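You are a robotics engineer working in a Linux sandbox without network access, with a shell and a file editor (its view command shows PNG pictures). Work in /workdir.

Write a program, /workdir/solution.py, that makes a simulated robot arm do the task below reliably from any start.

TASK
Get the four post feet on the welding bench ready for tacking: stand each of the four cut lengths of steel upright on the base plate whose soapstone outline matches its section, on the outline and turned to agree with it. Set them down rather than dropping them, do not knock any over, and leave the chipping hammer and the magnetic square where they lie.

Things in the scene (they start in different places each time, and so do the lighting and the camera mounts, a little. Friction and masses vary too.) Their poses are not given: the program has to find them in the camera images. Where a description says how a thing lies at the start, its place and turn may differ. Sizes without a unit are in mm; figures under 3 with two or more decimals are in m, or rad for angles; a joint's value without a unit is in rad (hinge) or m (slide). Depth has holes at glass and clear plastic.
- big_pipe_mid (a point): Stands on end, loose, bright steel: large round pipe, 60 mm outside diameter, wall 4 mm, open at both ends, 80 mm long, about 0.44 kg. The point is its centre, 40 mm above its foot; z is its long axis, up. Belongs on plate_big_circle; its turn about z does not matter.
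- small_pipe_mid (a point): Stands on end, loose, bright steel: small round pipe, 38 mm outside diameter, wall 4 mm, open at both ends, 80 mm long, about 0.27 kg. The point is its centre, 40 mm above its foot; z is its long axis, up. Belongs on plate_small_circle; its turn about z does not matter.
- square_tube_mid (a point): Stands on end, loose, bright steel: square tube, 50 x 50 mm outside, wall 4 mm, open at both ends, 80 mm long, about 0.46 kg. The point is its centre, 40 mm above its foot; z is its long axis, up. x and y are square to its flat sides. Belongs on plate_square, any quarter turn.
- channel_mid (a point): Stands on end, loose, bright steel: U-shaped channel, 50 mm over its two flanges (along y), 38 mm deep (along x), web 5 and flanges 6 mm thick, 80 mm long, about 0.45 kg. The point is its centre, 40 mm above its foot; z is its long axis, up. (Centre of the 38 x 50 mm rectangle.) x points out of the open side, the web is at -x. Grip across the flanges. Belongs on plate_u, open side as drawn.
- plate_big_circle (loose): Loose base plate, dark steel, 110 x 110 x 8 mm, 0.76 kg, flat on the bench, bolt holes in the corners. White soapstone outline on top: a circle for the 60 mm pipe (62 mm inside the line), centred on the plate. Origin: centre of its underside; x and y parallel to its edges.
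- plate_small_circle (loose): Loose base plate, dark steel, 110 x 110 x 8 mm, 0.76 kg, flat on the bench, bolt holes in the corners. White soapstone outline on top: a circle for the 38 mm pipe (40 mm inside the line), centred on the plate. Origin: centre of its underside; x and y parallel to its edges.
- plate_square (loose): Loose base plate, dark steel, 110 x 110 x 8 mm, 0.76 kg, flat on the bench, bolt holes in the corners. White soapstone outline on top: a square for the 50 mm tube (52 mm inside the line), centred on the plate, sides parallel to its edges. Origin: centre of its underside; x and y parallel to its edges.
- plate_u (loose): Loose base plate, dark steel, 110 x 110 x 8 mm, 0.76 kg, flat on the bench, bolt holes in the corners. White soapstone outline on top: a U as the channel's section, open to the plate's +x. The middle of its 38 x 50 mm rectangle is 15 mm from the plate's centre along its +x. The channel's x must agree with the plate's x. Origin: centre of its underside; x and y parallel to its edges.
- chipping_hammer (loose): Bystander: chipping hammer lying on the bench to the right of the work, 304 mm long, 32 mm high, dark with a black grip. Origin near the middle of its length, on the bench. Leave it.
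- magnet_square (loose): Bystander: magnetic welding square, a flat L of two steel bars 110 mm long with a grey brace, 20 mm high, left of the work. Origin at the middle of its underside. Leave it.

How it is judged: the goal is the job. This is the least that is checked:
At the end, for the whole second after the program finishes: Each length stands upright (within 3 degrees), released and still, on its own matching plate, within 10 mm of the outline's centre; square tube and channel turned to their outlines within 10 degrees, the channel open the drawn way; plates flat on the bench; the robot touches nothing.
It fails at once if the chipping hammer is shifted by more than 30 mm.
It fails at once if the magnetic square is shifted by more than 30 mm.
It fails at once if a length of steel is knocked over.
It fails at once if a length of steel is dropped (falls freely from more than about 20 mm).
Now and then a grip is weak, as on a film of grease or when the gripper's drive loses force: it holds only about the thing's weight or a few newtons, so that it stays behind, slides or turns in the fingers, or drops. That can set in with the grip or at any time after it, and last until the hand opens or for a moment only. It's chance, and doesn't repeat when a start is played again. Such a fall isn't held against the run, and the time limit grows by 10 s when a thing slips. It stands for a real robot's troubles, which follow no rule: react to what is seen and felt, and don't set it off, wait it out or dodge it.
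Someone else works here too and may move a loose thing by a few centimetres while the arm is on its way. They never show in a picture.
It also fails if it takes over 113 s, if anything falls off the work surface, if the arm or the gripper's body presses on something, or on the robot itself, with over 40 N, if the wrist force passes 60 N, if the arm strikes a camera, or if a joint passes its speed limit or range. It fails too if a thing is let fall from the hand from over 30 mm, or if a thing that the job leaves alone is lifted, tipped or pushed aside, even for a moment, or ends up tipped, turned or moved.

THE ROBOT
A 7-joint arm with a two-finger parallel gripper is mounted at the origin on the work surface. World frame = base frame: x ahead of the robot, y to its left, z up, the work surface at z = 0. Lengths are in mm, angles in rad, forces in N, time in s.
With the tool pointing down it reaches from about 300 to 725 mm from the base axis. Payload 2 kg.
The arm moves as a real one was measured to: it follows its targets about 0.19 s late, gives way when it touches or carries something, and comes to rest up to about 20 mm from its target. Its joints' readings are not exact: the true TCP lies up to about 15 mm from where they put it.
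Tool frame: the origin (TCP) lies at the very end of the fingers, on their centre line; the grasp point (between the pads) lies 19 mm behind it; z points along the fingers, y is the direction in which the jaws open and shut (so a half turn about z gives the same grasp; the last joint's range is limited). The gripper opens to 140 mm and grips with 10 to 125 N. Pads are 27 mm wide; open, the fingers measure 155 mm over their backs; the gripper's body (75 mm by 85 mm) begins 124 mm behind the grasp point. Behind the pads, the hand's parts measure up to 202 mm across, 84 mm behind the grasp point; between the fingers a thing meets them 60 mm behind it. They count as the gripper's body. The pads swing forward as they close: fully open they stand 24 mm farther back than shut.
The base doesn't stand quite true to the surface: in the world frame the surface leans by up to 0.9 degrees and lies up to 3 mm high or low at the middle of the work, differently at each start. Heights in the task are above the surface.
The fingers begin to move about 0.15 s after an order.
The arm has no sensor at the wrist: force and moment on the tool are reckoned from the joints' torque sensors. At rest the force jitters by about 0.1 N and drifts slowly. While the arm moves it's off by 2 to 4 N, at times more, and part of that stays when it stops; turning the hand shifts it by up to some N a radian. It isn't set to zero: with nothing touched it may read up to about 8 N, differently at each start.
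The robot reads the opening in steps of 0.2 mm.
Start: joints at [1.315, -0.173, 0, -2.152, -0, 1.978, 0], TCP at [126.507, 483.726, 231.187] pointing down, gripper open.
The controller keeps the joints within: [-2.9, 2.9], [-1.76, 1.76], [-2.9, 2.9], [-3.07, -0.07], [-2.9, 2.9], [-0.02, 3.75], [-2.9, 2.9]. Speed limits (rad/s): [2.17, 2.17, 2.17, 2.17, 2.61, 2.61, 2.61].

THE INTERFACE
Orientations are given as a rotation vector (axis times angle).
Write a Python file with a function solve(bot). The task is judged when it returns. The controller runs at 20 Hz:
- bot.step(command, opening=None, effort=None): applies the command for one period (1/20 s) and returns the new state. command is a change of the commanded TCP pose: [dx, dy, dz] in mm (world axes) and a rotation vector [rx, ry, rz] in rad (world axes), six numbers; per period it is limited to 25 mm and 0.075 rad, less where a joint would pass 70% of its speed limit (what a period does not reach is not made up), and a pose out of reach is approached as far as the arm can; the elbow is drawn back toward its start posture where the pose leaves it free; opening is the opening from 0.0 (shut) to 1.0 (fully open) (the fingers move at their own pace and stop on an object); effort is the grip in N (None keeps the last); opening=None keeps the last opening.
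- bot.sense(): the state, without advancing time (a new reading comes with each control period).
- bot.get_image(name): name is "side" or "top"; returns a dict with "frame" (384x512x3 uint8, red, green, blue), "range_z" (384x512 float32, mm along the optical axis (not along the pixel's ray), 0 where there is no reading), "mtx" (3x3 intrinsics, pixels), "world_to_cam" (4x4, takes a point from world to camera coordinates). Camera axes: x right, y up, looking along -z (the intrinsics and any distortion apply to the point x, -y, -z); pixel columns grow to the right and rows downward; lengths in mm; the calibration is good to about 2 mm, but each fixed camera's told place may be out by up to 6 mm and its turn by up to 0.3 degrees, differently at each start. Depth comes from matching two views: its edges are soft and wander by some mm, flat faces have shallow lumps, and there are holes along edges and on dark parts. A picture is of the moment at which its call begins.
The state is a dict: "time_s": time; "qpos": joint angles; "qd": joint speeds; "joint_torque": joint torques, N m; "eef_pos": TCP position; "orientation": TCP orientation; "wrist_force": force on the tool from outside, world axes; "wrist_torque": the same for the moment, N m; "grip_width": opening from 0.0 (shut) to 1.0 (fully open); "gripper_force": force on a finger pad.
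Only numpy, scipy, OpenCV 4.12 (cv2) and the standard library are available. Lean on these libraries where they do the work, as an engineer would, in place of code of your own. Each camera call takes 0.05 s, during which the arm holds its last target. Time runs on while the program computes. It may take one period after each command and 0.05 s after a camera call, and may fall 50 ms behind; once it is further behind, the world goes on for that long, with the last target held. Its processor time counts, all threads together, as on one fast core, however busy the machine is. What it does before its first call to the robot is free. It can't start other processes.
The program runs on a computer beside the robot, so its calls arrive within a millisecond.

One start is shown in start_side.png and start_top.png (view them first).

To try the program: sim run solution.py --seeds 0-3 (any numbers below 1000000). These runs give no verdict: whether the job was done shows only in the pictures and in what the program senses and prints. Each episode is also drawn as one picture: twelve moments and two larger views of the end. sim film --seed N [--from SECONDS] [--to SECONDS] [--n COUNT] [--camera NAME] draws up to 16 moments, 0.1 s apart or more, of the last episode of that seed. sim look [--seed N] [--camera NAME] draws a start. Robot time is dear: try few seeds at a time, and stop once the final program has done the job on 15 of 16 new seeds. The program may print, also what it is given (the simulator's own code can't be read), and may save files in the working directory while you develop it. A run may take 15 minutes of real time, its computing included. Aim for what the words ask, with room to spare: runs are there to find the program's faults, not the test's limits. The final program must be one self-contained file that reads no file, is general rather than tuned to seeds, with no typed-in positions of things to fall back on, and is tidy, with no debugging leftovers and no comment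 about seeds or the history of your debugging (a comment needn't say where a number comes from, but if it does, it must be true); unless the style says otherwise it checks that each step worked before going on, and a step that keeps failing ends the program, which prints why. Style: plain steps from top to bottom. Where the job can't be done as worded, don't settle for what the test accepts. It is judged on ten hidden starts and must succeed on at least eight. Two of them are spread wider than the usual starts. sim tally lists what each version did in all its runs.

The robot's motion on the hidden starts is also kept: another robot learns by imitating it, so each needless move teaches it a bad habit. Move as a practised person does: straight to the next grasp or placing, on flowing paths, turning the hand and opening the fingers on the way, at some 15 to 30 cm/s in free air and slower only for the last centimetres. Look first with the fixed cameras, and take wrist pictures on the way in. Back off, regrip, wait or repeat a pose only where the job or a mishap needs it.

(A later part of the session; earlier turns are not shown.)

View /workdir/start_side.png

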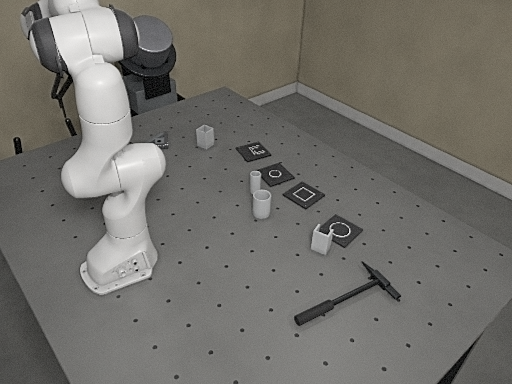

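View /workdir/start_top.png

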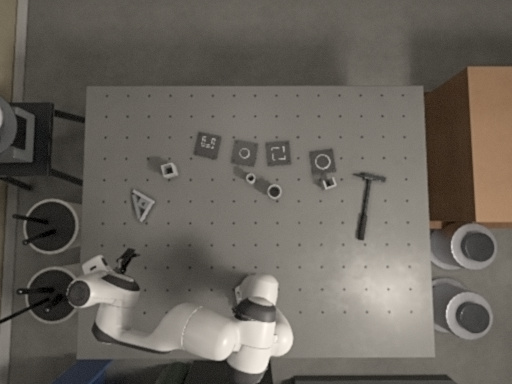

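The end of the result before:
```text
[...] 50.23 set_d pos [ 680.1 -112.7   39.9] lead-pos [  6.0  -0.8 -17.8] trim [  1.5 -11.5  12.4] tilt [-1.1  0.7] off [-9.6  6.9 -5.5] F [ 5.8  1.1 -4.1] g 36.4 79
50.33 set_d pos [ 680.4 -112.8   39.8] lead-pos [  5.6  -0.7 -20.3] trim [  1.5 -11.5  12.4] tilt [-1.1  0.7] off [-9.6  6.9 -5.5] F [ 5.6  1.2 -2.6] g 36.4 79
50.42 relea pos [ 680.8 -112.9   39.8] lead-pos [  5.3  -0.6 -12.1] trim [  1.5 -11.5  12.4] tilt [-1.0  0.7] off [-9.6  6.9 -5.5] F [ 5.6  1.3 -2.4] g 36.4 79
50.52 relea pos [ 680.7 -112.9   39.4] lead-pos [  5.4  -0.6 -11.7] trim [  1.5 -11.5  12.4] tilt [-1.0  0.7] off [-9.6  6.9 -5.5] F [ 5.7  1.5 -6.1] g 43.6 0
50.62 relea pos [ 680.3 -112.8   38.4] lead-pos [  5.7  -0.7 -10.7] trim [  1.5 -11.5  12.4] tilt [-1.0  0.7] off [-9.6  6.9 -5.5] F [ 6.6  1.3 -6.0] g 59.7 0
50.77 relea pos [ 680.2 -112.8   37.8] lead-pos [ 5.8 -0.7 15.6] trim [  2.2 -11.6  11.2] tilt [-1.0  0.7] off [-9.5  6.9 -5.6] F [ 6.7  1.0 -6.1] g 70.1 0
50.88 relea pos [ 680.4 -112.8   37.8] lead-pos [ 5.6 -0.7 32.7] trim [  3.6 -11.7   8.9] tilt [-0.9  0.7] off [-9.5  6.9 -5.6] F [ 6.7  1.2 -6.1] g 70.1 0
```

```bash
cd /workdir; cat > ident.py <<'E'
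import pickle,glob,numpy as np,cv2
from scipy.spatial.transform import Rotation as R
np.set_printoptions(suppress=True,precision=3,linewidth=200)
DH=[(0,333,0),(0,0,-1),(0,316,1),(82.5,0,1),(-82.5,384,-1),(0,0,1),(88,0,1)]
def fk(q,L=107+245,y=0):
    T=np.eye(4);ax=[];og=[]
    for (a,d,al),t in zip(DH,q):
        ca,sa=(1,0) if al==0 else (0,al);c,s=np.cos(t),np.sin(t)
        T=T@np.array([[c,-s,0,a],[s*ca,c*ca,-sa,-sa*d],[s*sa,c*sa,ca,ca*d],[0,0,0,1]]);ax.append(T[:3,2]);og.append(T[:3,3])
    p=T[:3,3]+L*T[:3,2];ax=np.array(ax)
    return p,T[:3,:3],np.r_[np.cross(ax,p-np.array(og)).T,ax.T]
def plot(series,t,fn,H=190,W=1800):
    out=[]
    for name,ys in series:
        im=np.full((H,W,3),255,'u1');m=max(np.abs(y).max() for y in ys[:1])*1.05
        cv2.line(im,(0,H//2),(W,H//2),(200,200,200));cv2.line(im,(0,0),(W,0),(0,0,0))
        for y,c in zip(ys,[(0,0,255),(255,0,0),(0,150,0)]):
            cv2.polylines(im,[np.int32(np.c_[(t-t[0])/(t[-1]-t[0])*W,H/2-np.clip(y/m,-1,1)*H/2])],False,c)
        cv2.putText(im,'%s %.4f'%(name,m),(5,15),0,.5,(0,0,0));out.append(im)
    cv2.imwrite(fn,np.vstack(out))
def load(f):
    L=pickle.load(open(f,'rb'));t=np.array([e['s']['time_s'] for e in L]);q=np.array([e['s']['qpos'] for e in L]);qd=np.array([e['s']['qd'] for e in L])
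    p=L[0]['s']['eef_pos'].copy();r=R.from_rotvec(L[0]['s']['orientation']);QC=[]
    for e in L:
        p=p+e['c'][:3];r=R.from_rotvec(e['c'][3:])*r;qc=e['s']['qpos'].copy()
        for _ in range(3):
            P,M,J=fk(qc,LL);qc=qc+np.linalg.pinv(J)@np.r_[p-P,(r*R.from_matrix(M).inv()).as_rotvec()]
        QC.append(qc)
    return L,t,q,qd,np.array(QC)
f=sorted(glob.glob('runs/*/log.pkl'))[0];L=pickle.load(open(f,'rb'))
for e in L[::200]:
    P,M,J=fk(e['s']['qpos'],0);d=M.T@(e['s']['eef_pos']-P);LL=d[2]
    if __name__=='__main__':print(d,(R.from_matrix(M).inv()*R.from_rotvec(e['s']['orientation'])).as_rotvec())
if __name__=='__main__':
  L,t,q,qd,qc=load(f);n=450
  plot([('j%d'%(j+1),[(qc-q-.16*qd)[:n,j],qd[:n,j]*.1]) for j in range(7)],t[:n],'a.png')
  for f in glob.glob('runs/*/log.pkl'):
    L,t,q,qd,qc=load(f);acc=np.gradient(qd,t,axis=0);held=np.array([e['ph'] in('carry',) for e in L])
    for j in range(7):
        m=(abs(qd[:,j])>.02)&np.array([e['ph'] in('carry','reach') for e in L])
        A=np.c_[qd[:,j],np.sign(qd[:,j]),acc[:,j],held,np.ones(len(t))][m];y=(qc-q)[m,j]
        c=np.linalg.lstsq(A,y,rcond=None)[0];print(j+1,(c*[1,1e3,1,1e3,1e3]),(y-A@c).std()*1e3)
E
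python3 ident.py
```

View /workdir/a.png

```text
[ -0.     -0.    350.866] [ 0. -0. -0.]
[  0.     -0.    350.866] [0. 0. 0.]
[  0.     -0.    350.866] [ 0.  0. -0.]
[  0.     -0.    350.866] [ 0.  0. -0.]
1 [ 0.203 -1.745  0.021 -3.877  0.307] 6.237358968192794
2 [ 0.249 12.885  0.028 -5.614  5.005] 18.50474578504201
3 [ 0.169 -0.23   0.002  4.677 -5.656] 5.147403584220075
4 [ 0.287 10.038  0.018 12.949 20.087] 22.196972062511865
5 [ 0.284 15.352  0.003 -4.669  2.81 ] 5.388469918071787
6 [  0.175  29.588   0.016  -8.966 -11.456] 11.296699971493453
7 [  0.199  16.385   0.01  -11.606 -22.447] 20.78210968812348
1 [ 0.19  -5.147  0.017 -3.02   1.909] 8.201522211174781
2 [  0.25   11.88    0.029 -11.211   1.717] 15.239808268656093
3 [ 0.258 -7.517  0.009 -1.232 -4.106] 9.328230796757337
4 [ 0.266 14.092  0.021  0.556 12.902] 14.958899938428544
5 [ 0.268  8.975  0.003  8.605 -0.854] 8.063952652267314
6 [ 0.166 29.043  0.016 -9.177 -8.978] 9.392771114947228
7 [  0.201  11.723   0.01  -12.052   6.655] 12.041343166400946
```

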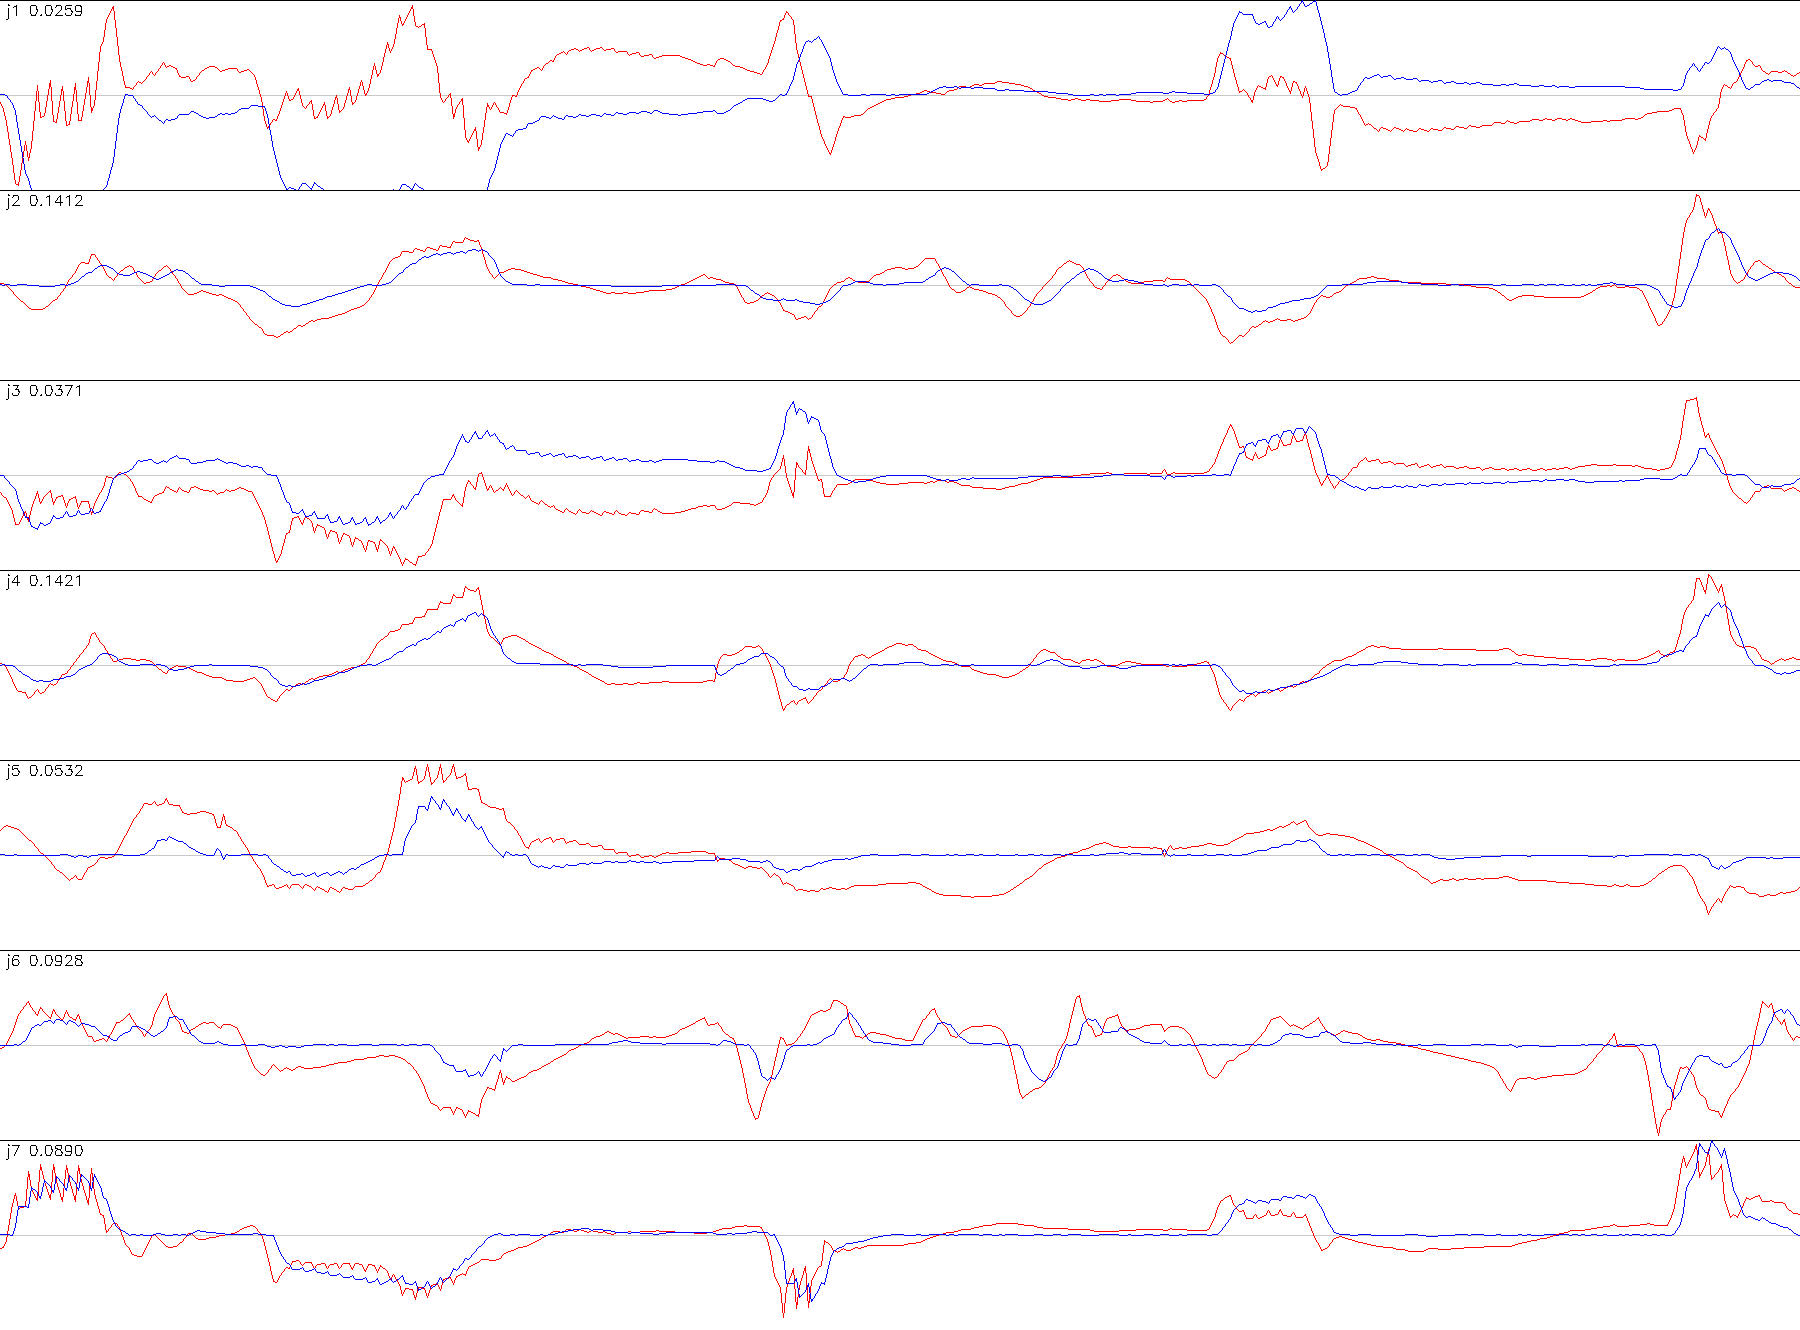

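```bash
cd /workdir; cat > ident2.py <<'E'
from ident import *
from scipy.optimize import least_squares
q0=np.array([1.315,-0.173,0,-2.152,0,1.978,0])
def Jm(q):
    P,M,J=fk(q,LL);J=J.copy();J[:3]/=1000;return P,M,J
def ik_step(qc,p,r,k):
    P,M,J=Jm(qc);Jp=np.linalg.pinv(J);qc=qc+(np.eye(7)-Jp@J)@(q0-qc)*k
    for _ in range(2):
        P,M,J=Jm(qc);qc=qc+np.linalg.pinv(J)@np.r_[(p-P)/1000,(r*R.from_matrix(M).inv()).as_rotvec()]
    return qc
def replay(L,k):
    qc=L[0]['s']['qpos'].copy();P,M,_=Jm(qc);p=P;r=R.from_matrix(M);o=[]
    for e in L:
        p=p+e['c'][:3];r=R.from_rotvec(e['c'][3:])*r;qc=ik_step(qc,p,r,k);o.append(qc)
    return np.array(o)
if __name__=='__main__':
  f=sorted(glob.glob('runs/*/log.pkl'))[0]
  L,t,q,qd,_=load(f)
  for k in (.005,.01,.015,.02,.03,.05):
    qc=replay(L,k);print(k,(qc-q-.2*qd).std(0),(qc-q-.2*qd).mean(0))
  qs=[replay(L,k) for k in (.02,.05)]
  plot([('j%d'%(j+1),[q[:,j]-q[:,j].mean()]+[x[:,j]-q[:,j].mean() for x in qs]) for j in (0,2,4)],t,'a.png',300)
E
python3 ident2.py
```

View /workdir/a.png

```text
0.005 [0.145 0.048 0.148 0.028 0.155 0.032 0.104] [ 0.425  0.026 -0.448  0.012  0.115 -0.017 -0.07 ]
0.01 [0.143 0.046 0.142 0.029 0.154 0.031 0.104] [ 0.435  0.025 -0.457  0.012  0.112 -0.017 -0.068]
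0.015 [0.148 0.045 0.145 0.029 0.154 0.03  0.105] [ 0.442  0.024 -0.464  0.012  0.11  -0.016 -0.067]
0.02 [0.153 0.045 0.15  0.029 0.155 0.029 0.105] [ 0.447  0.023 -0.468  0.012  0.108 -0.016 -0.065]
0.03 [0.162 0.044 0.157 0.029 0.155 0.029 0.106] [ 0.454  0.022 -0.474  0.012  0.106 -0.016 -0.064]
0.05 [0.171 0.043 0.166 0.028 0.156 0.028 0.108] [ 0.46   0.021 -0.48   0.011  0.103 -0.015 -0.062]
```

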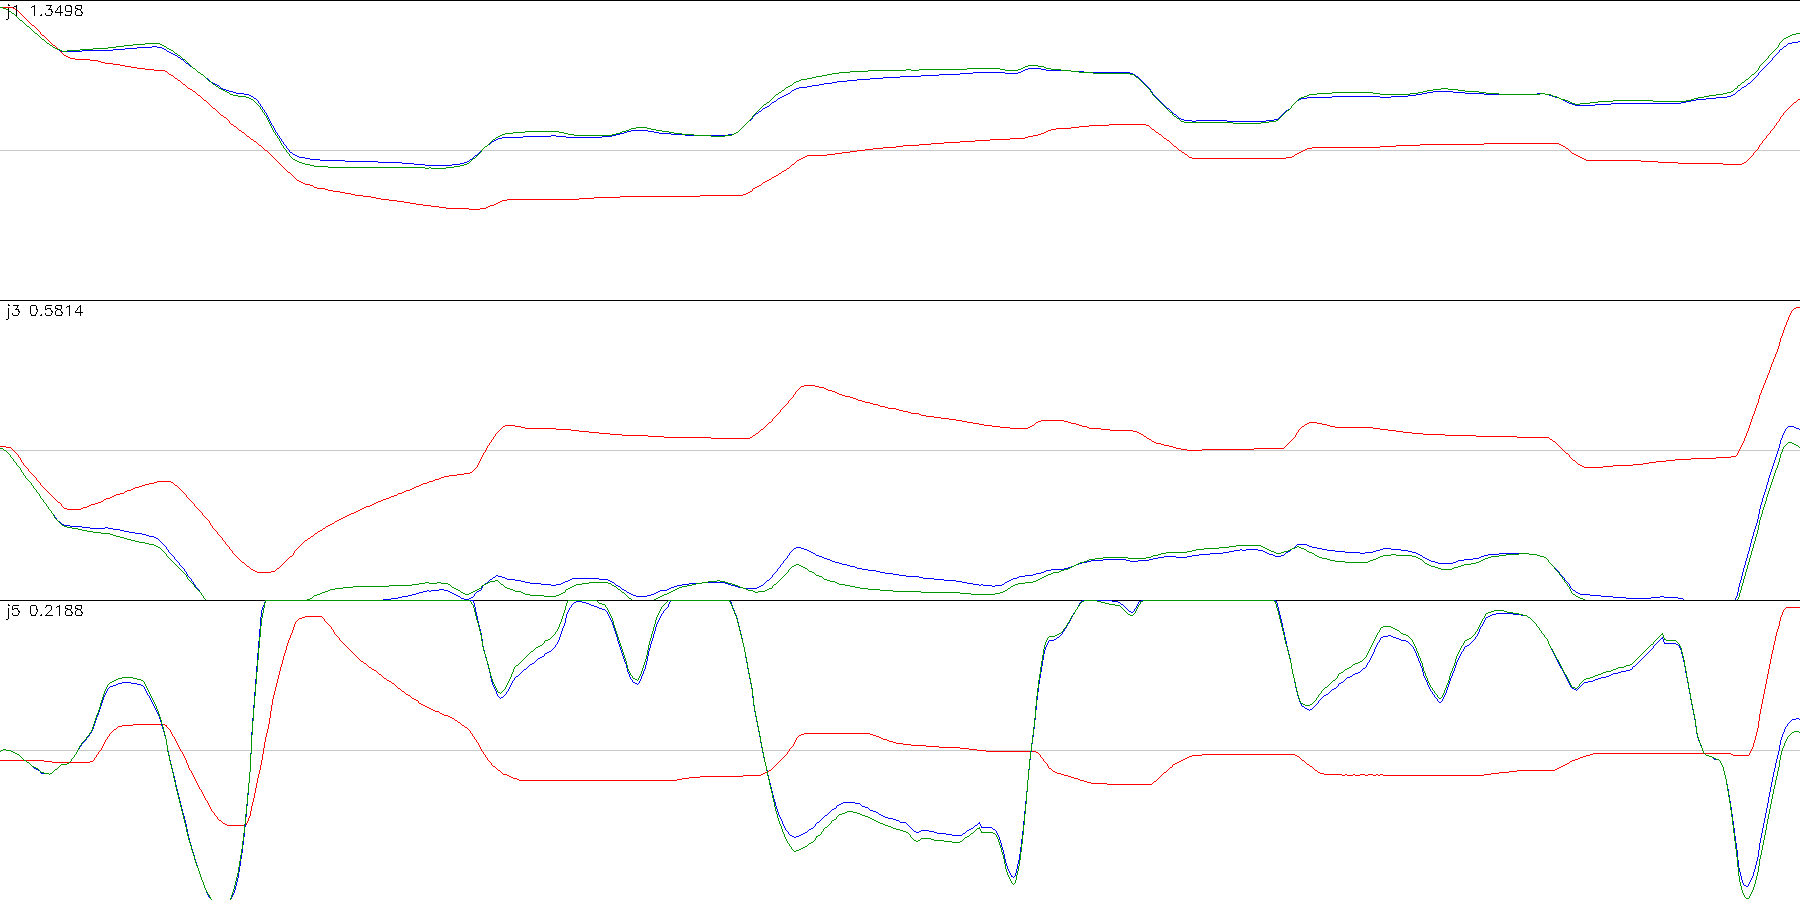

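```bash
cd /workdir; sed -i 's/@(q0-qc)\*k/@((q0-qc)*np.eye(7)[2])*k/; s/(.005,.01,.015,.02,.03,.05)/(.02,.03,.04,.05,.06,.08,.1)/' ident2.py; python3 ident2.py
cat > dyn.py <<'E'
from ident2 import *
MASS=[4.97,.647,3.23,3.59,1.23,1.67,.735+1.3]
COM=np.array([[.0039,.0021,-.0476],[-.0031,-.0287,.0035],[.0275,.0393,-.0665],[-.0532,.1044,.0275],[-.012,.0411,-.0384],[.0601,-.0141,-.0105],[.004,-.002,.14]])
IN=[.009,.02,.03,.025,.025,.004,.008]
def massm(q):
    T=np.eye(4);ax=[];og=[];M=np.eye(7)*0
    for i,((a,d,al),t) in enumerate(zip(DH,q)):
        a/=1000;d/=1000;ca,sa=(1,0) if al==0 else (0,al);c,s=np.cos(t),np.sin(t)
        T=T@np.array([[c,-s,0,a],[s*ca,c*ca,-sa,-sa*d],[s*sa,c*sa,ca,ca*d],[0,0,0,1]]);ax.append(T[:3,2]);og.append(T[:3,3])
        A=np.array(ax);Jv=np.cross(A,T[:3,3]+T[:3,:3]@COM[i]-np.array(og))
        M[:i+1,:i+1]+=MASS[i]*Jv@Jv.T+IN[i]*A@A.T
    return M
E
cat > fit.py <<'E'
from dyn import *
D=[]
for f in sorted(glob.glob('runs/*/log.pkl')):
    L,t,q,qd,_=load(f);qc=replay(L,.05)
    tt=np.arange(t[0],t[-1]-4,.05);I=lambda x:np.array([np.interp(tt,t,c) for c in x.T]).T
    idx=np.searchsorted(t,tt+.01)-1
    ph=np.array([L[i]['ph'] for i in idx]);z=np.array([L[i]['pos'][2] for i in idx])
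    q=I(q);qd=np.gradient(q,.05,axis=0);D.append((q,qd,qc[idx],ph,z))
from scipy.ndimage import gaussian_filter1d as G
rows=[]
for q,qd,qc,ph,z in D:
    q,qc,sg,qd=G(q,1.2,axis=0),G(qc,1.2,axis=0),G(np.tanh(qd/.01),1.2,axis=0),G(qd,1.2,axis=0)
    acc=np.gradient(qd,.05,axis=0);vc=np.gradient(qc,.05,axis=0)
    for i in range(len(q)):
        if ph[i]=='reach' or ph[i]=='carry' and z[i]>42:
            rows.append((q[i],qd[i],acc[i],qc[i]-q[i],vc[i],sg[i],massm(q[i]),Jm(q[i])[2],ph[i]=='carry'))
q,qd,acc,e,vc,sg,M,J,held=map(np.array,zip(*rows))
W=abs(sg)>.9
def res(x,show=False):
    Kq,Dq,f=x[:7],x[7:14],x[14:21];kx,kr,dx,dr,dl,arm,Lf=x[21:28]
    Jf=J.copy();Jf[:,:3]+=np.cross(J[:,3:],[0,0,Lf],axis=1)
    K=np.diag(Kq)+np.einsum('nia,i,nib->nab',Jf,[kx]*3+[kr]*3,Jf);Dm=np.diag(Dq)+np.einsum('nia,i,nib->nab',Jf,[dx]*3+[dr]*3,Jf)
    mv=lambda A,v:np.einsum('nab,nb->na',A,v)
    tau=mv(K,e-dl*vc)-mv(Dm,qd)-mv(M,acc)-arm*acc-held[:,None]*4*J[:,2]
    r=(tau-f*sg)*W
    if show:
        print(np.sqrt((r**2).sum(0)/W.sum(0)));n=700
        plot([('j%d'%(j+1),[tau[:n,j],f[j]*sg[:n,j]]) for j in range(7)],np.arange(n),'a.png')
    return r.ravel()
x0=np.r_[40,30,50,25,35,25,10,4,6,5,5,3,2,1,[.5]*7,400,15,37,2,.03,.1,.245]
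for free in (list(range(14,21))+[25,26,27],list(range(7,21))+[23,24,25,26,27],list(range(7,28))):
    def g(y): x=x0.copy();x[free]=y;return x
    s=least_squares(lambda y:res(g(y)),x0[free],x_scale=x0[free],loss='soft_l1',f_scale=.2);print(g(s.x));res(g(s.x),True)
E
python3 fit.py
```

View /workdir/a.png

```text
0.02 [0.07  0.028 0.075 0.028 0.039 0.026 0.029] [ 0.031  0.001 -0.036  0.009  0.013 -0.006 -0.007]
0.03 [0.028 0.026 0.028 0.028 0.018 0.025 0.019] [ 0.013 -0.001 -0.016  0.009  0.005 -0.005 -0.002]
0.04 [0.019 0.026 0.018 0.028 0.014 0.025 0.016] [ 0.004 -0.002 -0.006  0.008 -0.    -0.004  0.001]
0.05 [0.034 0.026 0.036 0.028 0.019 0.025 0.017] [-0.001 -0.002 -0.001  0.008 -0.004 -0.004  0.004]
0.06 [0.048 0.026 0.051 0.028 0.025 0.024 0.02 ] [-0.005 -0.002  0.003  0.008 -0.007 -0.004  0.005]
0.08 [0.069 0.026 0.074 0.028 0.033 0.024 0.024] [-0.008 -0.003  0.008  0.008 -0.01  -0.003  0.008]
0.1 [0.083 0.027 0.089 0.028 0.038 0.024 0.027] [-0.01  -0.003  0.01   0.008 -0.012 -0.003  0.009]
Traceback (most recent call last):
  File "/workdir/fit.py", line 33, in <module>
    s=least_squares(lambda y:res(g(y)),x0[free],x_scale=x0[free],loss='soft_l1',f_scale=.2);print(g(s.x));res(g(s.x),True)
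  File "/workdir/fit.py", line 33, in <lambda>
    s=least_squares(lambda y:res(g(y)),x0[free],x_scale=x0[free],loss='soft_l1',f_scale=.2);print(g(s.x));res(g(s.x),True)
                             ~~~^^^^^^
  File "/workdir/fit.py", line 21, in res
    Jf=J.copy();Jf[:,:3]+=np.cross(J[:,3:],[0,0,Lf],axis=1)
                          ~~~~~~~~^^^^^^^^^^^^^^^^^^^^^^^^^
numpy.exceptions.AxisError: axisb: axis 1 is out of bounds for array of dimension 1
```

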